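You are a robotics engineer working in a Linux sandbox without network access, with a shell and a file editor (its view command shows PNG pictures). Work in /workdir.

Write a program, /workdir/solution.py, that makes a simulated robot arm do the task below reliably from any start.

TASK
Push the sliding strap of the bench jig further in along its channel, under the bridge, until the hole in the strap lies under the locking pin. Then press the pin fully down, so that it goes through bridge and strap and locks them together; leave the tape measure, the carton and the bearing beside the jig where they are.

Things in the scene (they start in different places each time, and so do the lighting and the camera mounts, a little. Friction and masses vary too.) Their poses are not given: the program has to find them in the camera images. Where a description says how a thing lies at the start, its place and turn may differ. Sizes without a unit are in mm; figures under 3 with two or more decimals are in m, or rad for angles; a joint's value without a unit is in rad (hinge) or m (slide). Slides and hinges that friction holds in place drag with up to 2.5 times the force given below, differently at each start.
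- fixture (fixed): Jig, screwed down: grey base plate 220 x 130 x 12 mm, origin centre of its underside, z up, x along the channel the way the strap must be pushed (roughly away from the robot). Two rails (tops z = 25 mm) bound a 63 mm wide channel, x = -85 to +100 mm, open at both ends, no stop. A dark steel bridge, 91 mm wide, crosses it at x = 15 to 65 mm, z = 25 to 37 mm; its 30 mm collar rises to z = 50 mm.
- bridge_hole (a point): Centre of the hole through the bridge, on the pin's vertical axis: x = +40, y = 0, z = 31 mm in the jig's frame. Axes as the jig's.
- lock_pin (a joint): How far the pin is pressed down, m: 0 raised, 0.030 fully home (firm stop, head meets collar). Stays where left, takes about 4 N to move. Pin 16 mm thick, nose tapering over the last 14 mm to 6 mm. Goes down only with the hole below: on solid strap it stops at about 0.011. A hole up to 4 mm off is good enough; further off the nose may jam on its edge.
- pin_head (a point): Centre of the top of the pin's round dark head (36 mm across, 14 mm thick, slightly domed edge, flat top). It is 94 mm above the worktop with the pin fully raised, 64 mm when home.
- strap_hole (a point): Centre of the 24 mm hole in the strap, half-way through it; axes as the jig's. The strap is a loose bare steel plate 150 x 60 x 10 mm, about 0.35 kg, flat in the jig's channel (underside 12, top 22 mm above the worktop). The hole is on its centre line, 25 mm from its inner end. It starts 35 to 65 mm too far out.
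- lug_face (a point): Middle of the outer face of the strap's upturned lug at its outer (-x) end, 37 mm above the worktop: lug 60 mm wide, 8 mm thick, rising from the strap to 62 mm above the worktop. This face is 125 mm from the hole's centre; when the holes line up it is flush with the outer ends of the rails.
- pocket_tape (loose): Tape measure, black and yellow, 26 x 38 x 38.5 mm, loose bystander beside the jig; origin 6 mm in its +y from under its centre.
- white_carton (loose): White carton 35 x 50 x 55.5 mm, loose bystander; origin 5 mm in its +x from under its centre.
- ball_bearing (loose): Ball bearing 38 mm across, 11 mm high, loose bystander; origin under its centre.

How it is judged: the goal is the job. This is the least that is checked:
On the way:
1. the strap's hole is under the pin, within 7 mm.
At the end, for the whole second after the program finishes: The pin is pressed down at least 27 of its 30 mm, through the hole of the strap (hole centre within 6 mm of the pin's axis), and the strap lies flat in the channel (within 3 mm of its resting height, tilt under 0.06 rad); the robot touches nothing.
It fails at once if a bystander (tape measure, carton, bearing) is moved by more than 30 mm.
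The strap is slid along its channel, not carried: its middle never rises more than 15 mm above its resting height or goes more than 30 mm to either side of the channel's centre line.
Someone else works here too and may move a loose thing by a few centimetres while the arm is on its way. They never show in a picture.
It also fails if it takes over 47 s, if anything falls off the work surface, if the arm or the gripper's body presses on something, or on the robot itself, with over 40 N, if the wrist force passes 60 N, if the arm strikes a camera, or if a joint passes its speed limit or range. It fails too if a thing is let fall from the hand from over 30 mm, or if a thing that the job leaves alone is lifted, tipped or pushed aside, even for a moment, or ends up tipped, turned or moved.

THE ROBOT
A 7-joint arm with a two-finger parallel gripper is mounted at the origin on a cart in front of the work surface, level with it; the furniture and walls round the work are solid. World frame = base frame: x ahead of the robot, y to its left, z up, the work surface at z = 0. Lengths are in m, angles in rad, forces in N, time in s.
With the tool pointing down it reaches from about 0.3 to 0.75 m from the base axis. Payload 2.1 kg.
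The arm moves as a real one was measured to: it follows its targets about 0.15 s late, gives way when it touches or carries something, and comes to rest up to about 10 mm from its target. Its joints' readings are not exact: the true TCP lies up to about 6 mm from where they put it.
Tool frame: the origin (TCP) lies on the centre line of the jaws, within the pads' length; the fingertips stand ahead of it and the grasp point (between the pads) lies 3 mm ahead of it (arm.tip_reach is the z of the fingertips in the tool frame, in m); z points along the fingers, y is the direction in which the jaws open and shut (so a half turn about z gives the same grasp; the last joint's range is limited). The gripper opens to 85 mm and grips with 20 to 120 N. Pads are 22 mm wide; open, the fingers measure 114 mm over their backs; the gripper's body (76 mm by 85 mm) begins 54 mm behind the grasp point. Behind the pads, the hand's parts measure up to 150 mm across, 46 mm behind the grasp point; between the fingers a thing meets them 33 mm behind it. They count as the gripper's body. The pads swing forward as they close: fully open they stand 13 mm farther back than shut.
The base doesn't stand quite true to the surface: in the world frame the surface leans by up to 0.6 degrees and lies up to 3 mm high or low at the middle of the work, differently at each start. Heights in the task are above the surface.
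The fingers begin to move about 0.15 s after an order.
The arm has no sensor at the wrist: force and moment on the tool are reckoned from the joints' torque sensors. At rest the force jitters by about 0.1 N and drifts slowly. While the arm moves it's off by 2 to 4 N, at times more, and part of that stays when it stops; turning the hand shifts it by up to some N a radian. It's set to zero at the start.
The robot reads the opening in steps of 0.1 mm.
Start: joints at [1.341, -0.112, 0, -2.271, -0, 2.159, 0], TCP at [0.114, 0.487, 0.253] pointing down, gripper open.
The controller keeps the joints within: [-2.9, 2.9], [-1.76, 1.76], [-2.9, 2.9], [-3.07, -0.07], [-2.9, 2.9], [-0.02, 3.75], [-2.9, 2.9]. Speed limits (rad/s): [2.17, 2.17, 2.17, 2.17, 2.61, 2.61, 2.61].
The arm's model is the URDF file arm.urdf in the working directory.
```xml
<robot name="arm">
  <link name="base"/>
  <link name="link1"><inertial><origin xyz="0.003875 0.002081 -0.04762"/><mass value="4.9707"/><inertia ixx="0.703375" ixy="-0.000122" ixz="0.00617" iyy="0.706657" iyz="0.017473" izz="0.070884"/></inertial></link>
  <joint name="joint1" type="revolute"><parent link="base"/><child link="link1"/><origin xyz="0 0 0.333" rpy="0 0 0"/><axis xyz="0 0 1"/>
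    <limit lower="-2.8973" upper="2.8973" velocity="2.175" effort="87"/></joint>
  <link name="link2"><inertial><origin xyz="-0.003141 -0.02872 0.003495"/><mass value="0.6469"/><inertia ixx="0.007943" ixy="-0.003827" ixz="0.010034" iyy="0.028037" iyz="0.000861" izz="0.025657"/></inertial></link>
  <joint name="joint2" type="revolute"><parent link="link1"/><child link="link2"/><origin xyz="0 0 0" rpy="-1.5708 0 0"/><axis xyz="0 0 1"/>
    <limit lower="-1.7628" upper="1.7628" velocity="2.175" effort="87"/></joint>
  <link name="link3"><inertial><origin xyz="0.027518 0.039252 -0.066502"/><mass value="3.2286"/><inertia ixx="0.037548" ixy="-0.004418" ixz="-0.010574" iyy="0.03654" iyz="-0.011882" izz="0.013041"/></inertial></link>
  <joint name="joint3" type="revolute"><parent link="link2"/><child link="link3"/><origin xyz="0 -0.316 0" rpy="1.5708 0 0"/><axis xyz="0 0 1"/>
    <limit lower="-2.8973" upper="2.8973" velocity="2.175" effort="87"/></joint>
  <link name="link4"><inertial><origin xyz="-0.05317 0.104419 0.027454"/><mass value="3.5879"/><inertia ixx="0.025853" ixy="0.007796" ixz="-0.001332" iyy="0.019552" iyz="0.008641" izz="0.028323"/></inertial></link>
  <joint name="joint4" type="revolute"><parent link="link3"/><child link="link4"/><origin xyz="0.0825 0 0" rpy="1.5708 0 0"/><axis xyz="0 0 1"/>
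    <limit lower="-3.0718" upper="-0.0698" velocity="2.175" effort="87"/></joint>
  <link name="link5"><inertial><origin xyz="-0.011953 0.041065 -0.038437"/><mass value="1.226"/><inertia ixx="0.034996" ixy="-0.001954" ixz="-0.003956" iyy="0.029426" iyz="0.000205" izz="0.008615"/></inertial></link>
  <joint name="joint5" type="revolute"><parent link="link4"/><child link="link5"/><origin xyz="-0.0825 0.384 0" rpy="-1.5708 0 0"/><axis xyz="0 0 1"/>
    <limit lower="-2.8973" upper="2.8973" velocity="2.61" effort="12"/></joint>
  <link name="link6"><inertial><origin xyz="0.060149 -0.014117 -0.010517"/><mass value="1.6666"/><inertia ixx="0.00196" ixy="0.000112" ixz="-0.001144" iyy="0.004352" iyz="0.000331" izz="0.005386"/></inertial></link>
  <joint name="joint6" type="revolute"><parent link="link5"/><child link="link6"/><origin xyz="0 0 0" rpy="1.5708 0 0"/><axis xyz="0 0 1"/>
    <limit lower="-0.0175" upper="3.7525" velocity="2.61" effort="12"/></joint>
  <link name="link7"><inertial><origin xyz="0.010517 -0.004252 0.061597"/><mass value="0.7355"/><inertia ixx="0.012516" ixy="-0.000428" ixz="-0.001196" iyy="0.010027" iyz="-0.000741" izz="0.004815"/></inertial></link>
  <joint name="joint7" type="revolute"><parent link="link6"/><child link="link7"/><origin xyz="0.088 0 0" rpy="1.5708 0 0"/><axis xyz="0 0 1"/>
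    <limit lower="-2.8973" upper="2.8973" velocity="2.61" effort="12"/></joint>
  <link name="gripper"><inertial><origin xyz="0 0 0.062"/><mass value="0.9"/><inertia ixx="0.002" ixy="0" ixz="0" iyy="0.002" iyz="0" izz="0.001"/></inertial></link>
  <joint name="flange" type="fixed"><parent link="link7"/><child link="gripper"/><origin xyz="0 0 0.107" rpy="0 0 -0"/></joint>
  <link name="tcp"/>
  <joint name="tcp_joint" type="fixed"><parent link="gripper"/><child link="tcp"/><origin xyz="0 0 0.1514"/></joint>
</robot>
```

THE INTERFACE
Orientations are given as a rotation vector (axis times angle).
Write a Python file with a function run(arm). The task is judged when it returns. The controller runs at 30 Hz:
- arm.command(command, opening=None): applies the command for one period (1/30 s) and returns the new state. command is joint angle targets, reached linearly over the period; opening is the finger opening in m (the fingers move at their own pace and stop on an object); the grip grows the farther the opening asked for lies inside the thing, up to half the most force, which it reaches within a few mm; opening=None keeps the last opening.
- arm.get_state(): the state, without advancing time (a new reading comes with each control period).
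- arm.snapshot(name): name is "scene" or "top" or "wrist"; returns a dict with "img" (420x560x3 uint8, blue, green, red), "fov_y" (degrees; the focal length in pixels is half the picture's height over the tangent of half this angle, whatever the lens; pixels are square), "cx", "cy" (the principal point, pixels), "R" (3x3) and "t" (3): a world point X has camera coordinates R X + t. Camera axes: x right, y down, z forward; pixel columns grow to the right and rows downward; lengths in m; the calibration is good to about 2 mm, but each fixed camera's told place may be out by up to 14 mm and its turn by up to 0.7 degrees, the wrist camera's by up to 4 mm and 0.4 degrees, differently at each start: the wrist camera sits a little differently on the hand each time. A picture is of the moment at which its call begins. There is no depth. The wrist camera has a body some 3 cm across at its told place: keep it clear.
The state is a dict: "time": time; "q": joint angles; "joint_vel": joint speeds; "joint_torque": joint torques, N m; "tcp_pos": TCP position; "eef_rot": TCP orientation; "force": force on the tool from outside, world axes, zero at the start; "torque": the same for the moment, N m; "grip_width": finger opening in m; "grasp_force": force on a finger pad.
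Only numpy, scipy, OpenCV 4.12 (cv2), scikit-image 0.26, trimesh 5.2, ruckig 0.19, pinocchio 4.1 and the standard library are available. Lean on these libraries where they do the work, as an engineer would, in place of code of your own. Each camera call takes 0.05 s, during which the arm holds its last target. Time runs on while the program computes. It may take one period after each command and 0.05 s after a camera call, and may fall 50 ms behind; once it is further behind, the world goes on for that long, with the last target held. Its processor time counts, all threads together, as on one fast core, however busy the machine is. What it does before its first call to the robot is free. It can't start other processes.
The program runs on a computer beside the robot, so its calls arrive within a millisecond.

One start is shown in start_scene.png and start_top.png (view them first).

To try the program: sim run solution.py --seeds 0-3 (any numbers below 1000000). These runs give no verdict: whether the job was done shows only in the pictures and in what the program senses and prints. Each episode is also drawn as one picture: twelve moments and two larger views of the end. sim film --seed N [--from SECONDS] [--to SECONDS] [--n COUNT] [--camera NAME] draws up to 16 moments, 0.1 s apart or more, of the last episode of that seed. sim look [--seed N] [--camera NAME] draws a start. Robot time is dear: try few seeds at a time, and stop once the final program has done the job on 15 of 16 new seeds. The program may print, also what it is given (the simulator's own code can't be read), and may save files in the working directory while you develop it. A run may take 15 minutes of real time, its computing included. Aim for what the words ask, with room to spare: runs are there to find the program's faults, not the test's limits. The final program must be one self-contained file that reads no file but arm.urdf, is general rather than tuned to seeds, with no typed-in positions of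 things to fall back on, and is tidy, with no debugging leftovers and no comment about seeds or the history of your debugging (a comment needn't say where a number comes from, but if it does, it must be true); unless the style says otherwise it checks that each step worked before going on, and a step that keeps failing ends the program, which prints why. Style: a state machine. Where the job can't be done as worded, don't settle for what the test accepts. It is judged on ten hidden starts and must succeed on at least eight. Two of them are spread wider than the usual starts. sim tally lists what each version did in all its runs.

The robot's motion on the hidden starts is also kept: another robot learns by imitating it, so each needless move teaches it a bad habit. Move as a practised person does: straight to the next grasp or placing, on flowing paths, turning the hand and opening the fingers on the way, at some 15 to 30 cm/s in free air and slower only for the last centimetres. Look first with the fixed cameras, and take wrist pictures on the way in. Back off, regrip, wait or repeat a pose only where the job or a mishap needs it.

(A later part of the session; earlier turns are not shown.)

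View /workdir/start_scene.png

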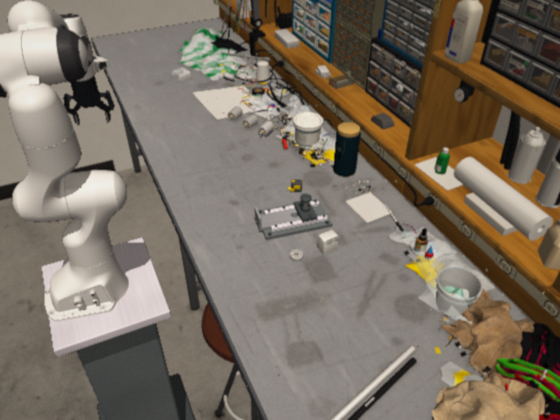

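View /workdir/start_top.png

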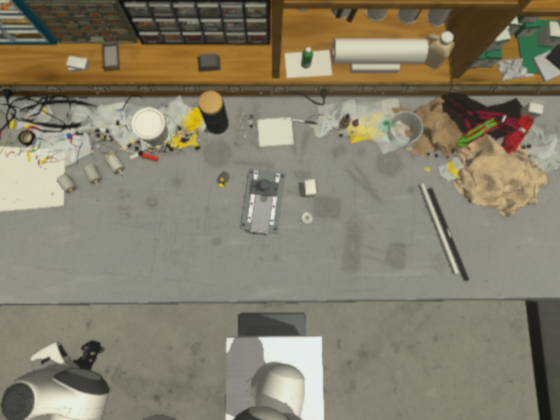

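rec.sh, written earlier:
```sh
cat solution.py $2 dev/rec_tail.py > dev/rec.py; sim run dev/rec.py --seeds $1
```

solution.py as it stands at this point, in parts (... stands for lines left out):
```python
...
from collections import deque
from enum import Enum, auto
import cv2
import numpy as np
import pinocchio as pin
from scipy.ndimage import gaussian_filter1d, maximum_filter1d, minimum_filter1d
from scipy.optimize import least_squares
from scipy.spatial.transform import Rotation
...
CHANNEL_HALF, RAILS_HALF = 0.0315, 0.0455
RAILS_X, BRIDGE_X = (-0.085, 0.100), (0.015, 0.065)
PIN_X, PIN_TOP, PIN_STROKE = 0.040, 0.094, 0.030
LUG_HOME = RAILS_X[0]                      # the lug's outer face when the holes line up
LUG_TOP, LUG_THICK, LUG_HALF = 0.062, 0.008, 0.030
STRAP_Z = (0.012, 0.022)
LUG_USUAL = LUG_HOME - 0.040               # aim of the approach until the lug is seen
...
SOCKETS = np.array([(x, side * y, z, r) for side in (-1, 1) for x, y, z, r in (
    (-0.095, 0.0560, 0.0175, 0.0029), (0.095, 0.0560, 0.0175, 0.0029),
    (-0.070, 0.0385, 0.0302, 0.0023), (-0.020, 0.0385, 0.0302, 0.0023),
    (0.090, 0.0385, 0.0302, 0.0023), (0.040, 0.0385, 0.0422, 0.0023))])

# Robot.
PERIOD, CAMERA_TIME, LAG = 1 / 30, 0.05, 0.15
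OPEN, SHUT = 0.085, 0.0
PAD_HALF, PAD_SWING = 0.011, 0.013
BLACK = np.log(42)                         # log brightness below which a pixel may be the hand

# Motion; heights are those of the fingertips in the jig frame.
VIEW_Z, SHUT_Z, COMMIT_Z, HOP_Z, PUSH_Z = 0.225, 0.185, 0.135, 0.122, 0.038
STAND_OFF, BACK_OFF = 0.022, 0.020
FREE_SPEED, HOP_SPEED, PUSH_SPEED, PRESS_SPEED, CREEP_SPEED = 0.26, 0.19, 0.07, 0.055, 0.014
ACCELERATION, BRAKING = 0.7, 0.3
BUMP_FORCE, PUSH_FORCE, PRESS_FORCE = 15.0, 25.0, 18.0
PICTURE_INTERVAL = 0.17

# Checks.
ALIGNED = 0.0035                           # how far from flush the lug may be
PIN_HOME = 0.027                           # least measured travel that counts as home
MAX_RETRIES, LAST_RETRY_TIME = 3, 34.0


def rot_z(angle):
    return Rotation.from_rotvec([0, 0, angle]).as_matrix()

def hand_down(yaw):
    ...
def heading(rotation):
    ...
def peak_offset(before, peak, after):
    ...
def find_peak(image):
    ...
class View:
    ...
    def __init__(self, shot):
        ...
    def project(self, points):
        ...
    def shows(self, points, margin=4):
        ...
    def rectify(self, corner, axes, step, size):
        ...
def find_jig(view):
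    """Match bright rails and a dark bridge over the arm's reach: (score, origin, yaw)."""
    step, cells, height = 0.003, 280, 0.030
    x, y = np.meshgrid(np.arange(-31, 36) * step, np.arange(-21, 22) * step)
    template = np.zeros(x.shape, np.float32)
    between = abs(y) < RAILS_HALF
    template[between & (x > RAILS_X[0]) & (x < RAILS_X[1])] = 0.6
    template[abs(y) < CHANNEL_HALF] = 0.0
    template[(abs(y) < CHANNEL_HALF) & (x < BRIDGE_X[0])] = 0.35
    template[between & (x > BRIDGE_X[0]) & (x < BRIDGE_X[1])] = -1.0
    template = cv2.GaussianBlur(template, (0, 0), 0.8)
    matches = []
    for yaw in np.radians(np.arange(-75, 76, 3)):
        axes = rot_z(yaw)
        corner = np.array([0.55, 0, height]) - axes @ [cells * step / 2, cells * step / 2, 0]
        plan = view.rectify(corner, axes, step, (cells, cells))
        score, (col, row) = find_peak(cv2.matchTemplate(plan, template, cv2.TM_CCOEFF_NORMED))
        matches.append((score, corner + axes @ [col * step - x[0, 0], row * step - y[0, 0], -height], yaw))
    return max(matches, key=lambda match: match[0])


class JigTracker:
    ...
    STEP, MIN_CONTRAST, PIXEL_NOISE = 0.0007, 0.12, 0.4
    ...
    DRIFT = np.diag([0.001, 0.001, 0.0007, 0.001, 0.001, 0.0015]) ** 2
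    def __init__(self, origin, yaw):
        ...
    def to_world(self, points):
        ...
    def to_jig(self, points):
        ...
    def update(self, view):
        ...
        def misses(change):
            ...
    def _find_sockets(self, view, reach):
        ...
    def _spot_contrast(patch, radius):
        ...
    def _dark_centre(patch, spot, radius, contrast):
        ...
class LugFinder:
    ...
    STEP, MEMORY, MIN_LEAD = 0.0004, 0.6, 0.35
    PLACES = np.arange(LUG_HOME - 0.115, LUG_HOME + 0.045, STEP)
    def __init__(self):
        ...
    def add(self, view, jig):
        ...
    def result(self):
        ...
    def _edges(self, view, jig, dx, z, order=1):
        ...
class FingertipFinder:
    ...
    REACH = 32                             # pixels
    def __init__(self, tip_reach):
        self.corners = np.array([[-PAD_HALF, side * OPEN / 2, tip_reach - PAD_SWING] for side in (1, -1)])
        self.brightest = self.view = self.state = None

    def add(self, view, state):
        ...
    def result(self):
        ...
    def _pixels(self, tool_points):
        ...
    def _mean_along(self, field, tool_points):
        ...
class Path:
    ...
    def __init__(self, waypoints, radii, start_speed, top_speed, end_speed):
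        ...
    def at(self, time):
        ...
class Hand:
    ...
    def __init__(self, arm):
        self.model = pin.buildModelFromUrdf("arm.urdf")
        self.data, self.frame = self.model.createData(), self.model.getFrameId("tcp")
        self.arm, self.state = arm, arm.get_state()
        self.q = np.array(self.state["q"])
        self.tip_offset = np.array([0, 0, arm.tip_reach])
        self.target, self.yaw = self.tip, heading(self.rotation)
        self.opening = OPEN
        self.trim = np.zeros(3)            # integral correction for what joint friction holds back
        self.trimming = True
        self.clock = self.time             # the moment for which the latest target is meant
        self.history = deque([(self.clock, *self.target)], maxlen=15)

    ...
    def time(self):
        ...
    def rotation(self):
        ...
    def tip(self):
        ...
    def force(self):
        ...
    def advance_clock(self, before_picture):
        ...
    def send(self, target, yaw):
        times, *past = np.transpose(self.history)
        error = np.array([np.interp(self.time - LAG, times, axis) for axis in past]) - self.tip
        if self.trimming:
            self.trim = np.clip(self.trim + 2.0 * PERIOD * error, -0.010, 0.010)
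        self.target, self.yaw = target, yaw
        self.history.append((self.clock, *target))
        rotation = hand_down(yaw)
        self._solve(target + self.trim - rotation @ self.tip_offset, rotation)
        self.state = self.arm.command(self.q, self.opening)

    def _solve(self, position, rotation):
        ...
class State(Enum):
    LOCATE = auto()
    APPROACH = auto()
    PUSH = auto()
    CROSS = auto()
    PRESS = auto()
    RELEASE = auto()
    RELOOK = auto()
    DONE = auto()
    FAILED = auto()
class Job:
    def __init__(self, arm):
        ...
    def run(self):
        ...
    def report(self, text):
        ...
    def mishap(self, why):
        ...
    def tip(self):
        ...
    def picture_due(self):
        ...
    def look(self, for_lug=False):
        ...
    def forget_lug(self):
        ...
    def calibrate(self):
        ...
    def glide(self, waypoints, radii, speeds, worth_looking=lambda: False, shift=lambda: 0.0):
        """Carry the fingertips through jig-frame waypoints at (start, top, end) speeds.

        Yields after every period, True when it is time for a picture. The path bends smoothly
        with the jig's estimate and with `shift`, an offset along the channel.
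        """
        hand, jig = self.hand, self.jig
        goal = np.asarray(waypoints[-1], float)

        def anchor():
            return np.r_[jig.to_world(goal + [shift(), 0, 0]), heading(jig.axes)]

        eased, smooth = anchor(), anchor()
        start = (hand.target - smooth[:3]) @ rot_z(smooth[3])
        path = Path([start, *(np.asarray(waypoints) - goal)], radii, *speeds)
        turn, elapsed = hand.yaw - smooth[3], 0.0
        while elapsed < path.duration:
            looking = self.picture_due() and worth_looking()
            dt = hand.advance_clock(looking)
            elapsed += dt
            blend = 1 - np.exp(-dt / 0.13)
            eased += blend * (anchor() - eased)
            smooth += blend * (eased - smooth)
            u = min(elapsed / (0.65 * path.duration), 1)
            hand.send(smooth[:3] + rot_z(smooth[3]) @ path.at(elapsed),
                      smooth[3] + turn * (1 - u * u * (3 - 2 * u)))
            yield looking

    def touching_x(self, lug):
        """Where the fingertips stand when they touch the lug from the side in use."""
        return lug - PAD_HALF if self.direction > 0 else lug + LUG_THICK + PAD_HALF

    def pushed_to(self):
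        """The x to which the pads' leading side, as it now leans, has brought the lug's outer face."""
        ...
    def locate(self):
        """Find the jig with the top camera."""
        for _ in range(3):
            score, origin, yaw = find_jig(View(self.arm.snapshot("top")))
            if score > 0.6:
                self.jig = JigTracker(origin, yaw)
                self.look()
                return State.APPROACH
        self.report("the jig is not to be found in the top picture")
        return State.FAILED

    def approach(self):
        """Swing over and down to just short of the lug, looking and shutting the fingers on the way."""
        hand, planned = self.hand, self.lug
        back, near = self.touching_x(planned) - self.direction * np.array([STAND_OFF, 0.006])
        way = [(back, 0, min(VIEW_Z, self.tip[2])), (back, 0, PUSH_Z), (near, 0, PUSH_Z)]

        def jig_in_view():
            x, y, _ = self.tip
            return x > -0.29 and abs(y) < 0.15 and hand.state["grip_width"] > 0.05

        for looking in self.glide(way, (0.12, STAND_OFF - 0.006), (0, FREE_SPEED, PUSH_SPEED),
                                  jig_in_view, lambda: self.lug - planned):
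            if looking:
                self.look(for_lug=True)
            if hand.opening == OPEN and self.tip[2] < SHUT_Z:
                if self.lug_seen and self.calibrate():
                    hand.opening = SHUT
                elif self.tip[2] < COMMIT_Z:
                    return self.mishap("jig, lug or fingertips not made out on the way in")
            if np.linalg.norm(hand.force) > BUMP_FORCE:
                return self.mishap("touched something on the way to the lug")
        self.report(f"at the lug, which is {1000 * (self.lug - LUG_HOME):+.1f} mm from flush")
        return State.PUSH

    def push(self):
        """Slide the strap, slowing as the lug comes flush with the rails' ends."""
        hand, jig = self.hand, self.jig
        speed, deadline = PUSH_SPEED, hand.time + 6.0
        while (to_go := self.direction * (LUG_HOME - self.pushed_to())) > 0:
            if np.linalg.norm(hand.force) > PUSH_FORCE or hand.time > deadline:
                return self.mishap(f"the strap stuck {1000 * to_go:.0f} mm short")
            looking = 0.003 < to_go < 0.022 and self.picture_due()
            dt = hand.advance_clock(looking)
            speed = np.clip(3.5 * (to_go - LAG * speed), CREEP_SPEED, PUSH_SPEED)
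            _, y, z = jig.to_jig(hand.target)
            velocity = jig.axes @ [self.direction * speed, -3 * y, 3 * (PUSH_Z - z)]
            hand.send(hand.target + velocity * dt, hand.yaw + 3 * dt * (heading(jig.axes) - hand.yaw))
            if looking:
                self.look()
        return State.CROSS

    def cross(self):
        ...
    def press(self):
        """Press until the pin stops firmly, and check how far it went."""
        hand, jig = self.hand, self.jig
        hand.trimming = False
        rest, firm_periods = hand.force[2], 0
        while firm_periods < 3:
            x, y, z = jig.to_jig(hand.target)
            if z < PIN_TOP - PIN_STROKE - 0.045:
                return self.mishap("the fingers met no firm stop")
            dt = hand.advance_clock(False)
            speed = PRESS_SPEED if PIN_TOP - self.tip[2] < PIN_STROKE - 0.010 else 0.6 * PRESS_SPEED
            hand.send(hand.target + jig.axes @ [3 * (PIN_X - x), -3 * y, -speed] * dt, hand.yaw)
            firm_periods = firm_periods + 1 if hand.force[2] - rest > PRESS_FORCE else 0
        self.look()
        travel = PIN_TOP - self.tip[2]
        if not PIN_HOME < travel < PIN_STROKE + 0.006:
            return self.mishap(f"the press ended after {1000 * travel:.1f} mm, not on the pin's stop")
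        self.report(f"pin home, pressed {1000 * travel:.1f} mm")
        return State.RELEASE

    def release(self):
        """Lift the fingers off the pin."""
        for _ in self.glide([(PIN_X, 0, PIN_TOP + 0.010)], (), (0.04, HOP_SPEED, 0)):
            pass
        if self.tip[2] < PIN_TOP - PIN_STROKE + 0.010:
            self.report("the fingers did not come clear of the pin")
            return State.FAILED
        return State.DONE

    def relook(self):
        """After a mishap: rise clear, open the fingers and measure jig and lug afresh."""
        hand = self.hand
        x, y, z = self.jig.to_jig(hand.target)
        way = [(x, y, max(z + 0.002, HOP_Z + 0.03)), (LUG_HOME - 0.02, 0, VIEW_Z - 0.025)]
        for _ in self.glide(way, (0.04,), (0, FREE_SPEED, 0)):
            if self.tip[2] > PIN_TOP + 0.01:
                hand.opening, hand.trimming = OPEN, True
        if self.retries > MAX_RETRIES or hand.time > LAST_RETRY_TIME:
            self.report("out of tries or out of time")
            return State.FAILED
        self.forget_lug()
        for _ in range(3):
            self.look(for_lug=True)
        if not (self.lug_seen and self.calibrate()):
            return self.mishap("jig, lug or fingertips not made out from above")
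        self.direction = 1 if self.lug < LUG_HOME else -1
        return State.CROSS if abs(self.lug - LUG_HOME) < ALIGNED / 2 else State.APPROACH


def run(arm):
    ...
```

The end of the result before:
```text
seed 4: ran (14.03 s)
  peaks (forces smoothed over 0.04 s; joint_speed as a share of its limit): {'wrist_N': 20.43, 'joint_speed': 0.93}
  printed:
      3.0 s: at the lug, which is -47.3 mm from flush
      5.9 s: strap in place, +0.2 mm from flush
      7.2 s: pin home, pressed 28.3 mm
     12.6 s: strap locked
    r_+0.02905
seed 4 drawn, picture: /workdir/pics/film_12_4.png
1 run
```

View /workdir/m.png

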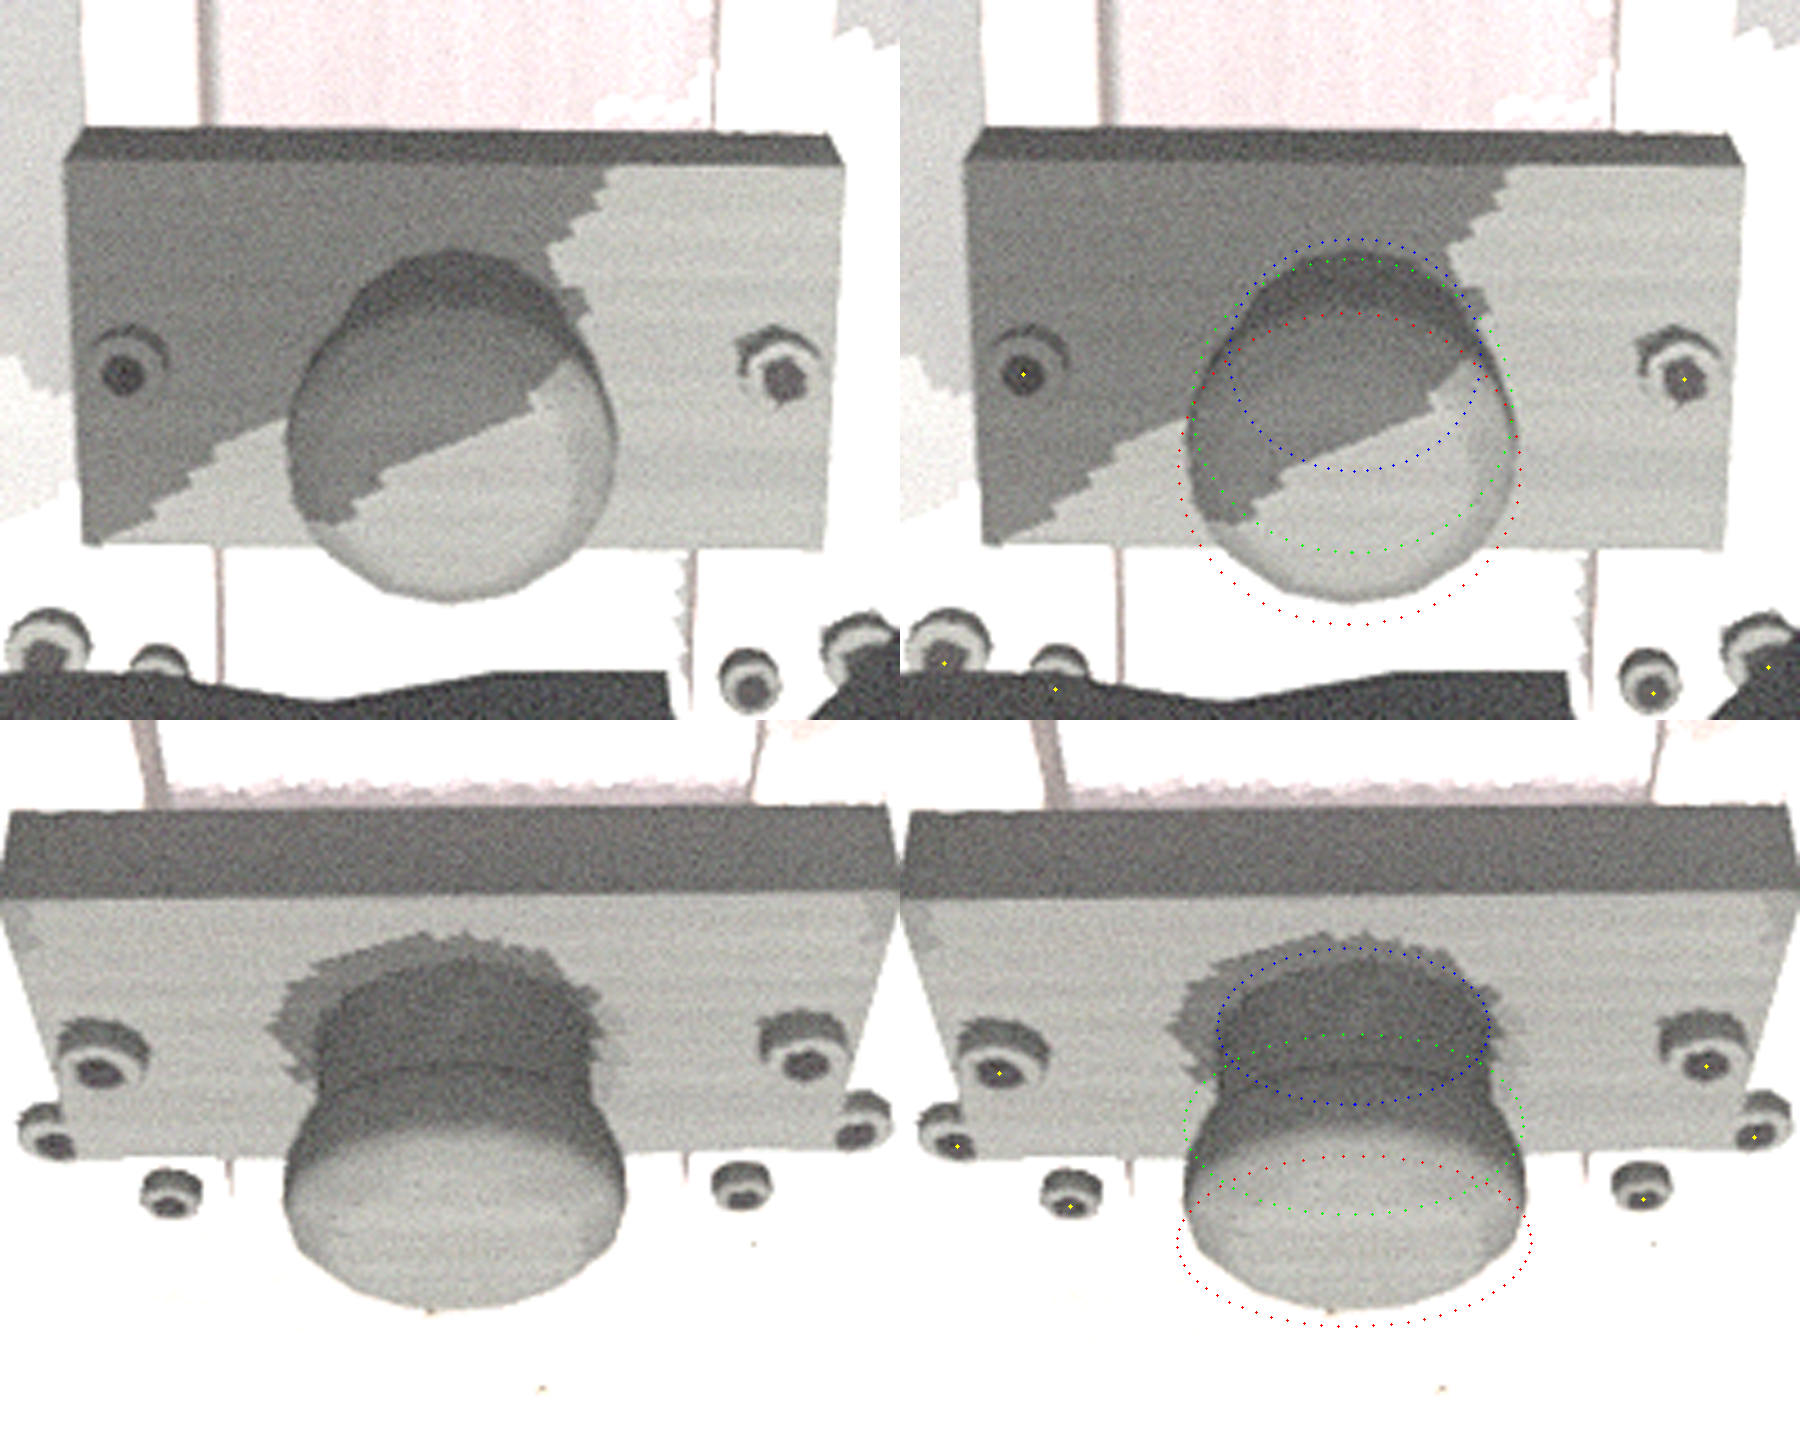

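```bash
cd /workdir; cat > dev/ht.py <<'E'
import sys;sys.path[:0]=['.','dev']
from solution import *
import pickle,glob
def far(v,o,ax,z):
    st=.0001;p=v.rectify(o+ax@[.05,-.002,z],ax,st,(140,40)).mean(0);g=gaussian_filter1d(p,4,order=1);x=.01+g.argmax()*st
    c=(-v.R.T@v.t-o)@ax;a=np.arctan2(.04+x-c[0],c[2]-z);print(f'z={z} view angle {np.degrees(a):.1f}  silhouette at r={x*1000:.2f}  support {x*1000*np.cos(a):.2f}');return a,x*1000*np.cos(a)
A=[far(View(c),o,ax,.064) for c,o,ax in pickle.load(open('data/insp.pkl','rb'))]
top,sc,o,a,shots,log=pickle.load(open(sorted(glob.glob('data/ex1*'))[-1],'rb'))
j=JigTracker(o,a)
for i in(2,3,4):
    v=View(shots[i][1]);j.update(v);j.update(v);far(v,j.origin,j.axes,.094)
E
python dev/ht.py
```

```text
z=0.064 view angle 33.0  silhouette at r=15.60  support 13.09
z=0.064 view angle 63.5  silhouette at r=14.70  support 6.56
z=0.094 view angle 40.5  silhouette at r=12.90  support 9.81
z=0.094 view angle 37.4  silhouette at r=13.40  support 10.64
z=0.094 view angle 36.8  silhouette at r=13.50  support 10.81
```

```bash
cd /workdir; cat > dev/insp2.py <<'E'

def HOOK(job):
    def far(tag):
        h=job.hand;j=job.jig;h.opening=OPEN;h.trimming=True
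        for l in job.glide([(-.03,0,.16)],(),(0,.2,0),lambda:job.tip[0]>-.25 and abs(job.tip[1])<.1):
            if l:job.look()
        for i in range(25):h.advance_clock(False);h.send(h.target,h.yaw)
        for k in range(3):
            v=View(job.arm.snapshot('wrist'));j.update(v);o,ax=j.origin,j.axes;z=.094 if tag=='before' else .064
            st=.0001;p=v.rectify(o+ax@[.048,-.002,z],ax,st,(110,40)).mean(0);g=gaussian_filter1d(p,4,order=1);x=.008+g.argmax()*st
            c=(-v.R.T@v.t-o)@ax;a=np.arctan2(.04+x-c[0],c[2]-z)
        print(tag,f'angle {np.degrees(a):.1f} silhouette r={x*1000:.2f}')
    rel,loc,pt,cross=job.release,job.locate,job.pushed_to,job.cross
    def release():
        r=rel();far('after');return r
    def locate():
        loc();far('before');return State.RELOOK
    job.release,job.locate=release,locate
    job.pushed_to=lambda:pt()+(FAULT if job.retries==0 else 0)
    def cr():
        global ALIGNED
        ALIGNED=.1 if FAULT>0 and job.retries==0 else .0035
        r=cross();ALIGNED=.0035;return r
    job.cross=cr
E
(cat dev/insp2.py; echo FAULT=-0.009) > dev/h1.py; (cat dev/insp2.py; echo FAULT=0.012) > dev/h2.py; bash rec.sh 5 dev/h1.py;  bash rec.sh 4 dev/h2.py
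```

```text
seed 5: ran (24.67 s)
  peaks (forces smoothed over 0.04 s; joint_speed as a share of its limit): {'wrist_N': 21.47, 'joint_speed': 0.34}
  printed:
    before angle 34.7 silhouette r=15.10
      6.5 s: at the lug, which is -63.2 mm from flush
      9.9 s: the lug is +9.5 mm from flush
     12.8 s: at the lug, which is +9.8 mm from flush
     14.7 s: the lug is -4.3 mm from flush
     17.4 s: at the lug, which is -3.9 mm from flush
     19.4 s: strap in place, -1.1 mm from flush
     20.7 s: pin home, pressed 28.0 mm
    after angle 32.3 silhouette r=15.30
     23.2 s: strap locked
    r_+0.02484
seed 5 drawn, picture: /workdir/pics/film_13_5.png
1 run
seed 4: ran (7.9 s)
  peaks (forces smoothed over 0.04 s; joint_speed as a share of its limit): {'wrist_N': 1.45, 'joint_speed': 0.27}
  printed:
    before angle 34.6 silhouette r=13.00
      5.5 s: jig, lug or fingertips not made out from above
      5.8 s: jig, lug or fingertips not made out from above
      6.0 s: jig, lug or fingertips not made out from above
      6.3 s: jig, lug or fingertips not made out from above
      6.6 s: out of tries or out of time
      6.6 s: job not done
    r_+0.02905
seed 4 drawn, picture: /workdir/pics/film_14_4.png
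1 run
```

```bash
cd /workdir; python - <<'E'
import sys;sys.path[:0]=['.','dev']
from solution import *
import pickle
np.set_printoptions(precision=1,suppress=True,linewidth=220)
log,shots=pickle.load(open('data/r_+0.02905.pkl','rb'))
sc,o,a=find_jig(View(shots[0][2]));j=JigTracker(o,a);T=FingertipFinder(.022)
for n,s,c,i in shots[1:14]:
    v=View(c);ok=j.update(v);T.add(v,s);G=LugFinder();G.add(v,j);b=G.scores.argmax();sc=np.where(abs(G.PLACES-G.PLACES[b])>.004,G.scores,0);b2=sc.argmax()
    print(s['time'],ok,s['grip_width'],T.result()*1000,(G.PLACES[[b,b2]]-LUG_HOME)*1000,G.scores[[b,b2]]*10)
cv2.imwrite('m3.png',cv2.resize(c['img'],None,fx=2,fy=2))
log,shots=pickle.load(open('data/r_+0.02484.pkl','rb'))
for l in log:
    s=l['s']
    if 12.3<s['time']<13.9:
        r=Rotation.from_rotvec(s['eef_rot']).as_matrix();print(f"{s['time']:.2f}",l['st'],(s['tcp_pos']+r@l['off']-l['o'])@l['ax']*1000,(l['target']-l['o'])@l['ax']*1000,l['trim']@l['ax']*1000,s['force']@l['ax'],s['grip_width'])
E
```

View /workdir/m3.png

```text
0.05 False 0.08536 [ 2.  -0.7  1.2] [-75.8  38.6] [0.4 0.4]
2.3 False 0.08503000000000001 [ 2.1 -0.7  1.5] [-19.8 -27.4] [17.1 10.6]
2.5167 False 0.08503000000000001 [ 2.1 -0.7  1.5] [-21.4 -53. ] [18.9 12.4]
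2.7333 False 0.08503000000000001 [ 2.1 -0.7  1.6] [-23. -49.] [20.4 11.5]
2.95 True 0.08503000000000001 [ 2.1 -0.7  1.6] [-46.2 -32.6] [21.4 12. ]
3.1667 True 0.08503000000000001 [ 2.1 -0.7  1.6] [-46.6 -40.6] [17.5 15. ]
3.3833 True 0.08503000000000001 [ 2.1 -0.7  1.6] [-46.2 -38.6] [12.4 11.5]
3.6 True 0.08503000000000001 [ 2.1 -0.7  1.6] [-46.6 -35.8] [15.2  9. ]
4.4833 True 0.08503000000000001 [ 2.1 -0.7  1.6] [-47. -35.] [15.3  9.3]
4.5333 True 0.08503000000000001 [ 2.1 -0.7  1.6] [-47. -35.] [15.4  9.4]
4.5833 True 0.08503000000000001 [ 2.1 -0.7  1.6] [-47. -35.] [15.3  9.3]
5.4667 True 0.08503000000000001 [ 2.1 -0.7  1.6] [-46.6 -39. ] [17.4 16.1]
5.5167 True 0.08503000000000001 [ 2.1 -0.7  1.6] [-46.6 -39.4] [17.1 16.6]
12.33 approach [-40.   -3.  103.1] [-33.3  -0.6  76.9] [ 6.2  2.6 -1.7] [ 2.6 -1.6  0.3] 0.06105
12.37 approach [-39.1  -2.8  95.3] [-33.4  -0.5  71.4] [ 6.6  2.7 -1.6] [ 3.2 -0.9 -1.4] 0.056100000000000004
12.40 approach [-38.5  -2.5  88.3] [-33.5  -0.5  66.2] [ 7.   2.9 -1.3] [ 4.7 -1.7 -0.5] 0.05115
12.43 approach [-37.9  -2.2  81.9] [-33.6  -0.4  61.4] [ 7.3  3.  -1.1] [ 4.7 -1.4 -0.9] 0.04598
12.47 approach [-37.3  -2.   76. ] [-33.7  -0.3  56.9] [ 7.6  3.1 -0.8] [ 4.3 -0.3 -0.8] 0.04092
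12.50 approach [-36.9  -1.7  70.6] [-33.9  -0.3  52.7] [ 7.9  3.2 -0.6] [ 3.9 -0.8 -0.5] 0.03564
12.53 approach [-36.5  -1.5  65.7] [-34.4  -0.3  48.9] [ 8.1  3.3 -0.3] [ 2.9 -1.6  0.5] 0.03036
12.57 approach [-36.1  -1.4  61.2] [-35.6  -0.2  45.6] [ 8.3  3.3 -0.1] [ 2.6 -2.1  0.4] 0.02508
12.60 approach [-35.8  -1.2  57.1] [-37.3  -0.2  43. ] [8.5 3.4 0.1] [ 3.2 -2.2  2. ] 0.01969
12.63 approach [-35.6  -1.1  53.4] [-39.5  -0.1  40.9] [8.6 3.5 0.2] [ 3.  -2.3  2. ] 0.014410000000000001
12.67 approach [-35.5  -1.   50. ] [-42.3  -0.1  39.4] [8.7 3.5 0.3] [ 4.1 -2.5  0.9] 0.00924
12.70 approach [-35.6  -1.1  46.9] [-45.4  -0.1  38.5] [8.8 3.6 0.4] [ 3.6 -2.1  0.8] 0.0041800000000000006
12.73 approach [-35.9  -1.2  44.1] [-48.1  -0.1  38.2] [8.9 3.6 0.4] [ 3.5 -1.6  0.4] 0.00055
12.77 approach [-36.3  -1.2  41.8] [-50.2  -0.1  38.1] [8.8 3.7 0.4] [ 3.2 -1.4  0.9] 0.0
12.80 push [-37.2  -1.2  39.9] [-52.4  -0.1  38.1] [8.7 3.8 0.4] [ 3.4 -1.6  1.9] 0.0
12.83 push [-38.6  -1.   38.4] [-54.6  -0.1  38.1] [8.4 3.8 0.4] [ 3.4 -1.5  1.3] 0.0
12.87 push [-40.3  -0.8  37.2] [-56.6  -0.   38.1] [8.1 3.9 0.5] [ 3.4 -1.6  1.5] 0.0
12.90 push [-41.9  -0.3  36.2] [-58.6  -0.   38.1] [7.7 3.9 0.5] [ 4.2 -1.2  0.7] 0.0
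12.93 push [-43.7   0.3  35.2] [-60.4  -0.   38. ] [7.2 3.9 0.7] [ 4.5 -1.1  0.7] 0.0
12.97 push [-45.5   0.9  34.2] [-62.  -0.  38.] [6.7 3.9 0.9] [ 4.9 -1.1  0.6] 0.0
13.00 push [-47.4   1.4  33.3] [-64.7  -0.   38. ] [6.1 3.9 1.1] [ 4.5 -1.4  0.1] 0.0
13.08 push [-51.5   0.6  32.1] [-66.4  -1.4  38.1] [5.6 3.7 1.5] [ 4.5 -0.9 -0.6] 0.0
13.12 push [-53.5   0.7  31.9] [-67.3  -1.3  38.1] [5.1 3.6 1.9] [ 3.7 -1.8 -1.3] 0.0
13.15 push [-55.3   0.8  32. ] [-68.3  -1.2  38.1] [4.6 3.4 2.3] [ 4.4 -2.4 -2.6] 0.0
13.18 push [-56.7   0.9  32.4] [-69.   -1.   38.1] [4.1 3.2 2.7] [ 5.6 -2.1 -2.8] 0.0
13.22 push [-58.2   0.9  32.9] [-70.2  -0.9  38.1] [3.6 3.1 3.1] [ 5.2 -2.  -1.1] 0.0
13.30 push [-61.7   0.2  34.3] [-71.2  -1.   38.1] [3.1 2.9 3.4] [ 5.6 -2.  -1.5] 0.0
13.33 push [-63.    0.1  34.9] [-71.7  -0.9  38.1] [2.7 2.8 3.7] [ 5.8 -1.9 -1.7] 0.0
13.37 push [-64.1   0.   35.5] [-72.1  -0.8  38.1] [2.3 2.7 3.9] [ 6.  -2.  -1.9] 0.0
13.40 push [-65.1  -0.   36. ] [-72.6  -0.7  38.1] [1.9 2.6 4. ] [ 5.3 -2.  -1.7] 0.0
13.43 push [-66.   -0.1  36.5] [-73.1  -0.7  38.1] [1.5 2.6 4.2] [ 5.1 -2.5 -2. ] 0.0
13.47 cr [-66.9  -0.2  36.9] [-71.3  -0.6  38.1] [1.2 2.5 4.3] [ 5.3 -2.2 -2. ] 0.0
13.50 cr [-67.8  -0.2  37.1] [-68.8  -0.6  38.1] [0.9 2.4 4.4] [ 5.1 -2.  -2.2] 0.0
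13.53 cr [-68.6  -0.3  37.4] [-65.6  -0.5  38.2] [0.6 2.4 4.4] [ 4.5 -1.8 -2.6] 0.0
13.57 cr [-69.1  -0.3  37.6] [-61.7  -0.4  38.3] [0.4 2.4 4.5] [ 4.1 -1.9 -2.3] 0.0
13.60 cr [-69.   -0.3  38. ] [-58.1  -0.4  38.4] [0.1 2.3 4.5] [ 4.2 -1.8 -1.8] 0.0
13.63 cr [-68.6  -0.1  38.4] [-54.9  -0.3  38.5] [-0.1  2.3  4.5] [ 3.9 -2.4 -1.8] 0.0
13.67 cr [-67.7   0.2  38.9] [-52.   -0.2  39.2] [-0.2  2.3  4.5] [ 3.5 -2.2 -2.4] 0.0
13.70 cr [-66.3   0.5  39.7] [-49.8  -0.2  40.4] [-0.1  2.2  4.4] [ 2.7 -1.8 -2.2] 0.0
13.73 cr [-64.2   0.9  40.9] [-48.1  -0.2  42.1] [0.  2.2 4.3] [ 2.7 -2.3 -2.5] 0.0
13.77 cr [-61.6   1.2  42.3] [-46.9  -0.1  44.5] [0.3 2.1 4.2] [ 3.5 -1.4 -2. ] 0.0
13.80 cr [-58.7   1.5  43.8] [-46.4  -0.1  47.7] [0.7 2.  3.9] [ 3.9 -0.6 -1.6] 0.0
13.83 cr [-55.6   1.7  45.5] [-46.3  -0.1  51.7] [1.  1.9 3.6] [ 3.9 -0.8 -1.4] 0.0
13.87 cr [-52.5   1.9  47.2] [-46.3  -0.1  56.5] [1.3 1.7 3.2] [ 4.  -1.9 -0.5] 0.0
```

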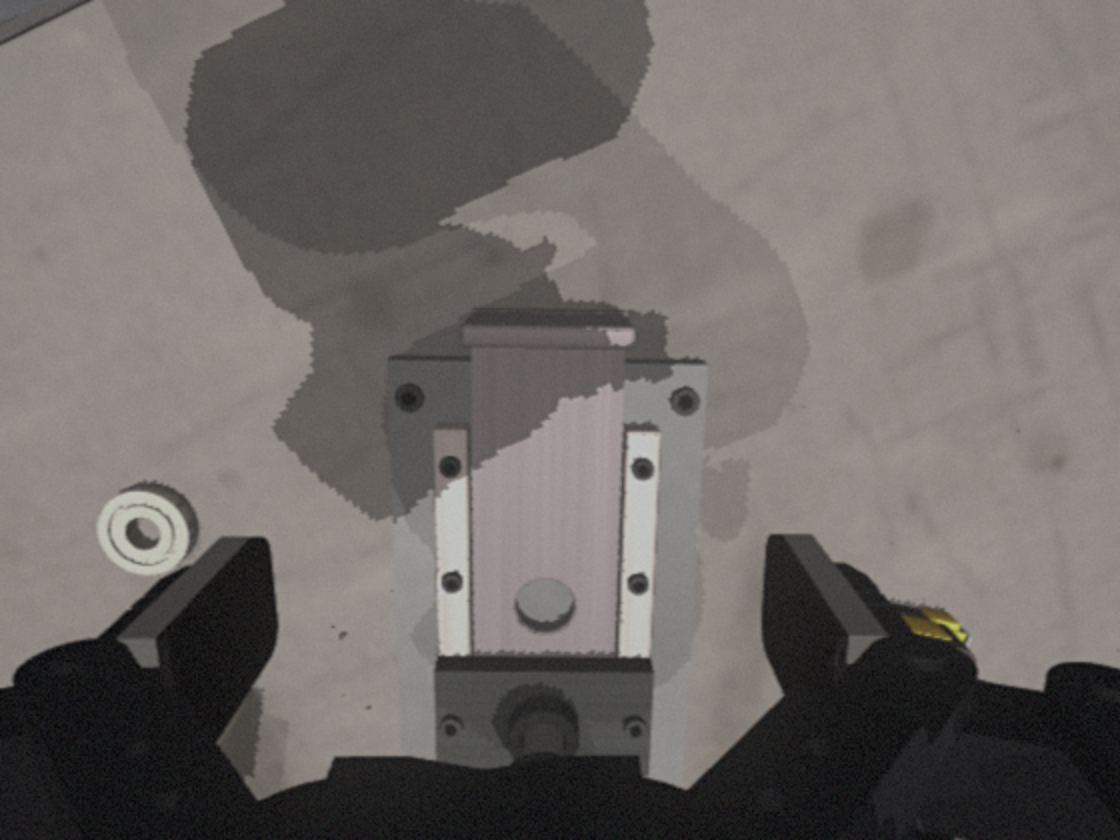

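```bash
cd /workdir; python - <<'E'
s=open('solution.py').read()
def rep(a,b):
    global s
    assert s.count(a)==1,a
    s=s.replace(a,b)
def between(a,b,new):
    global s
    i=s.index(a);j=s.index(b,i);s=s[:i]+new+s[j:]
rep("PAD_HALF, PAD_SWING = 0.011, 0.013\n","""PAD_HALF, PAD_SWING = 0.011, 0.013
# The pad's corner as seen lies this far inside the surfaces that touch (measured on lug and pin).
CORNER_INSET = np.array([0.001, 0.0, -0.002])
COAST_TIME = 0.1                           # the hand runs on this long after it is told to turn back
MIN_RADIUS, MAX_TURN_RATE = 0.33, 1.6
""")
rep("        self.corners = np.array([[-PAD_HALF, side * OPEN / 2, tip_reach - PAD_SWING] for side in (1, -1)])",
"        self.corners = CORNER_INSET + [[-PAD_HALF, side * OPEN / 2, tip_reach - PAD_SWING] for side in (1, -1)]")
rep("step, cells, height = 0.003, 280, 0.030","step, cells, height = 0.003, 300, 0.030")
rep("np.array([0.55, 0, height])","np.array([0.58, 0, height])")
rep("BUMP_FORCE, PUSH_FORCE, PRESS_FORCE = 15.0, 25.0, 18.0","BUMP_FORCE, PUSH_FORCE, SEATED_FORCE, JAM_FORCE = 15.0, 25.0, 16.0, 25.0")
rep("PIN_HOME = 0.027 ","PIN_HOME = 0.028 ")
rep("        self.opening = OPEN\n","        self.velocity, self.opening = np.zeros(3), OPEN\n")
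rep("        self.state = self.arm.command(self.q, self.opening)\n","""        tip, time = self.tip, self.time
        self.state = self.arm.command(self.q, self.opening)
        self.velocity = (self.tip - tip) / max(self.time - time, PERIOD)
""")
rep("""        path = Path([start, *(np.asarray(waypoints) - goal)], radii, *speeds)
        turn, elapsed = hand.yaw - smooth[3], 0.0
        while elapsed < path.duration:
""","""        path = Path([start, *(np.asarray(waypoints) - goal)], radii, *speeds)
        turn = hand.yaw - smooth[3]
        turn_time = 0.65 * path.duration
        pace = min(1.0, MAX_TURN_RATE * turn_time / (1.5 * abs(turn) + 1e-9))
        elapsed = 0.0
        while elapsed < path.duration:
""")
rep("            elapsed += dt\n","            elapsed += pace * dt\n")
rep("elapsed / (0.65 * path.duration)","elapsed / turn_time")
rep("    def touching_x(",'''    def detour(self, waypoint):
        """A waypoint, if one is needed, that keeps the straight way there clear of the robot's own base."""
        start, leg = self.hand.target, self.jig.to_world(waypoint) - self.hand.target
        share = -(start[:2] @ leg[:2]) / (leg[:2] @ leg[:2] + 1e-9)
        nearest = start + share * leg
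        radius = np.linalg.norm(nearest[:2])
        if radius > MIN_RADIUS or not 0.2 < share < 0.8:
            return []
        nearest[:2] *= (MIN_RADIUS + 0.01) / radius
        return [self.jig.to_jig(nearest)]

    def touching_x(''')
rep("""        way = [(back, 0, min(VIEW_Z, self.tip[2])), (back, 0, PUSH_Z), (near, 0, PUSH_Z)]
""","""        above = (back, 0, min(VIEW_Z, self.tip[2]))
        detour = self.detour(above)
        way = [*detour, above, (back, 0, PUSH_Z), (near, 0, PUSH_Z)]
        radii = [0.10] * len(detour) + [0.12, STAND_OFF - 0.006]
""")
rep("""self.glide(way, (0.12, STAND_OFF - 0.006), (0, FREE_SPEED, PUSH_SPEED),
                                  jig_in_view, lambda""","""self.glide(way, radii, (0, FREE_SPEED, PUSH_SPEED), jig_in_view,
                                  lambda""")
between("        speed, deadline = PUSH_SPEED","            if np.linalg.norm(hand.force) > PUSH_FORCE","""        deadline = hand.time + 6.0
        while True:
            to_go = self.direction * (LUG_HOME - self.pushed_to())
            pace = max(self.direction * hand.velocity @ jig.axes[:, 0], 0)
            if to_go < COAST_TIME * pace:
                return State.CROSS
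""")
rep("3.5 * (to_go - LAG * speed)","3.5 * (to_go - LAG * pace)")
rep("""                self.look()
        return State.CROSS
""","""                self.look()
""")
between("        rest, firm_periods = hand","        self.look()\n        travel","""        rest, firm_periods = hand.force[2], 0
        while firm_periods < 3:
            x, y, z = jig.to_jig(hand.target)
            if z < PIN_TOP - PIN_STROKE - 0.045:
                return self.mishap("the fingers met no firm stop")
            dt = hand.advance_clock(False)
            travel, pace = PIN_TOP - self.tip[2], -hand.velocity[2]
            # The arm gives way under load, so the target hurries while the hand is held up.
            wanted = np.interp(travel, (0.010, PIN_STROKE - 0.006), (PRESS_SPEED, 0.5 * PRESS_SPEED))
            speed = np.clip(2 * wanted - pace, CREEP_SPEED, 1.5 * PRESS_SPEED)
            hand.send(hand.target + jig.axes @ [3 * (PIN_X - x), -3 * y, -speed] * dt, hand.yaw)
            limit = SEATED_FORCE if travel > PIN_HOME else JAM_FORCE
            firm_periods = firm_periods + 1 if hand.force[2] - rest > limit and pace < 0.005 else 0
""")
rep("(), (0.04, HOP_SPEED, 0))","(), (0.08, HOP_SPEED, 0))")
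between("        way = [(x, y, max(z + 0.002","        if not (self.lug_seen and self.calibrate()):\n            return self.mishap(\"jig, lug or fingertips not made out from","""        viewpoint = (LUG_HOME - (0.06 if self.retries % 2 else 0.02), 0, VIEW_Z - 0.025)
        self.forget_lug()
        for looking in self.glide([(x, y, max(z + 0.002, HOP_Z + 0.03)), viewpoint], (0.04,), (0, FREE_SPEED, 0),
                                  lambda: hand.state["grip_width"] > 0.05):
            if looking:
                self.look(for_lug=True)
            if self.tip[2] > PIN_TOP + 0.01:
                hand.opening, hand.trimming = OPEN, True
        if self.retries > MAX_RETRIES or hand.time > LAST_RETRY_TIME:
            self.report("out of tries or out of time")
            return State.FAILED
        for _ in range(2):
            self.look(for_lug=True)
""")
open('solution.py','w').write(s)
E
cat > dev/mock.py <<'E'
import sys;sys.path[:0]=['.','dev']
from solution import *
import itertools,pickle,glob
m=pin.buildModelFromUrdf('arm.urdf');d=m.createData();f=m.getFrameId('tcp')
class A:
    tip_reach=.022
    def __init__(s):s.q=np.array([1.341,-.112,0,-2.271,0,2.159,0]);s.t=0;s.Q=[s.q];s.P=[]
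    def get_state(s):
        pin.framesForwardKinematics(m,d,s.q);M=d.oMf[f]
        return dict(time=s.t,q=s.q,tcp_pos=M.translation.copy(),eef_rot=pin.log3(M.rotation),force=np.zeros(3),grip_width=0.)
    def command(s,q,o):s.q=s.q+(q-s.q)*.18;s.t+=PERIOD;s.Q.append(s.q);st=s.get_state();s.P.append(st['tcp_pos']);return st
for x,y,a in itertools.product((.48,.74),(-.22,.32),(-45,45)):
    arm=A();j=Job(arm);j.jig=JigTracker(np.array([x,y,0]),np.radians(a));j.lug=-.15;j.lug_seen=j.calibrated=True;j.look=lambda **k:0;j.report=lambda t:0
    r=[j.approach(),j.push(),j.cross()];Q=np.array(arm.Q);P=np.array(arm.P)
    print(x,y,a,r[-1].name,f't={arm.t:.1f} speed share {(abs(np.diff(Q,axis=0))*30/m.velocityLimit).max():.2f} limit margin {min((Q-m.lowerPositionLimit).min(),(m.upperPositionLimit-Q).min()):.2f} q4max {Q[:,3].max():.2f} rmin {np.hypot(*P[:,:2].T).min():.2f}',(j.tip*1000).round())
for fn in glob.glob('data/r_*'):
    log,shots=pickle.load(open(fn,'rb'));v=View(shots[0][2]);s,o,a=find_jig(v);u=v.project(o);cv2.circle(v.image,np.int32(u),42,float(np.median(v.image[250:280,200:340])),-1);print(round(s,2),'without jig',round(find_jig(v)[0],2))
E
python dev/mock.py
cat > dev/f.py <<'E'

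def HOOK(job):
    pt,cross=job.pushed_to,job.cross
    job.pushed_to=lambda:pt()+(FAULT if job.retries==0 else 0)
    def cr():
        global ALIGNED
        ALIGNED=.1 if FAULT>0 and job.retries==0 else .0035
        r=cross();ALIGNED=.0035;return r
    job.cross=cr
E
(cat dev/f.py; echo FAULT=-0.009) > dev/h1.py; (cat dev/f.py; echo FAULT=0.013) > dev/h2.py; bash rec.sh 5 dev/h1.py;  bash rec.sh 4 dev/h2.py
```

```text
0.48 -0.22 -45 PRESS t=6.7 speed share 0.36 limit margin 0.23 q4max -2.19 rmin 0.33 [ 31.  -0. 109.]
0.48 -0.22 45 PRESS t=7.7 speed share 0.37 limit margin 0.30 q4max -2.25 rmin 0.33 [ 31.   0. 109.]
0.48 0.32 -45 PRESS t=6.3 speed share 0.48 limit margin 0.80 q4max -2.09 rmin 0.50 [ 31.  -0. 109.]
0.48 0.32 45 PRESS t=5.8 speed share 0.31 limit margin 0.34 q4max -1.99 rmin 0.39 [ 31.   0. 109.]
0.74 -0.22 -45 PRESS t=7.2 speed share 0.61 limit margin 0.50 q4max -0.72 rmin 0.40 [ 31.  -0. 109.]
0.74 -0.22 45 PRESS t=8.0 speed share 0.38 limit margin 0.35 q4max -0.92 rmin 0.35 [ 31.   0. 109.]
0.74 0.32 -45 PRESS t=6.3 speed share 1.25 limit margin 0.38 q4max -0.45 rmin 0.50 [ 25. -13. 108.]
0.74 0.32 45 PRESS t=6.6 speed share 4.34 limit margin 0.27 q4max -0.34 rmin 0.48 [-16.  19.  90.]
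0.93 without jig 0.75
0.93 without jig 0.76
0.9 without jig 0.75
0.92 without jig 0.78
0.89 without jig 0.76
0.9 without jig 0.78
0.93 without jig 0.76
0.93 without jig 0.77
seed 5: ran (14.69 s, 0.06 s of it while the program computed)
  peaks (forces smoothed over 0.04 s; joint_speed as a share of its limit): {'wrist_N': 23.94, 'joint_speed': 0.38}
  printed:
      2.8 s: at the lug, which is -63.9 mm from flush
      6.2 s: the lug is +8.7 mm from flush
      9.3 s: at the lug, which is +9.0 mm from flush
     11.2 s: strap in place, -1.5 mm from flush
     12.7 s: pin home, pressed 30.0 mm
     13.4 s: strap locked
    r_+0.02484
seed 5 drawn, picture: /workdir/pics/film_15_5.png
1 run
seed 4: ran (15.47 s, 0.05 s of it while the program computed)
  peaks (forces smoothed over 0.04 s; joint_speed as a share of its limit): {'wrist_N': 31.14, 'joint_speed': 0.38}
  printed:
      3.1 s: at the lug, which is -47.3 mm from flush
      5.7 s: strap in place, -12.3 mm from flush
      6.6 s: the press ended after 11.8 mm, not on the pin's stop
      9.6 s: at the lug, which is -12.0 mm from flush
     12.1 s: strap in place, -0.1 mm from flush
     13.4 s: pin home, pressed 30.1 mm
     14.2 s: strap locked
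    r_+0.02905
seed 4 drawn, picture: /workdir/pics/film_16_4.png
1 run
```

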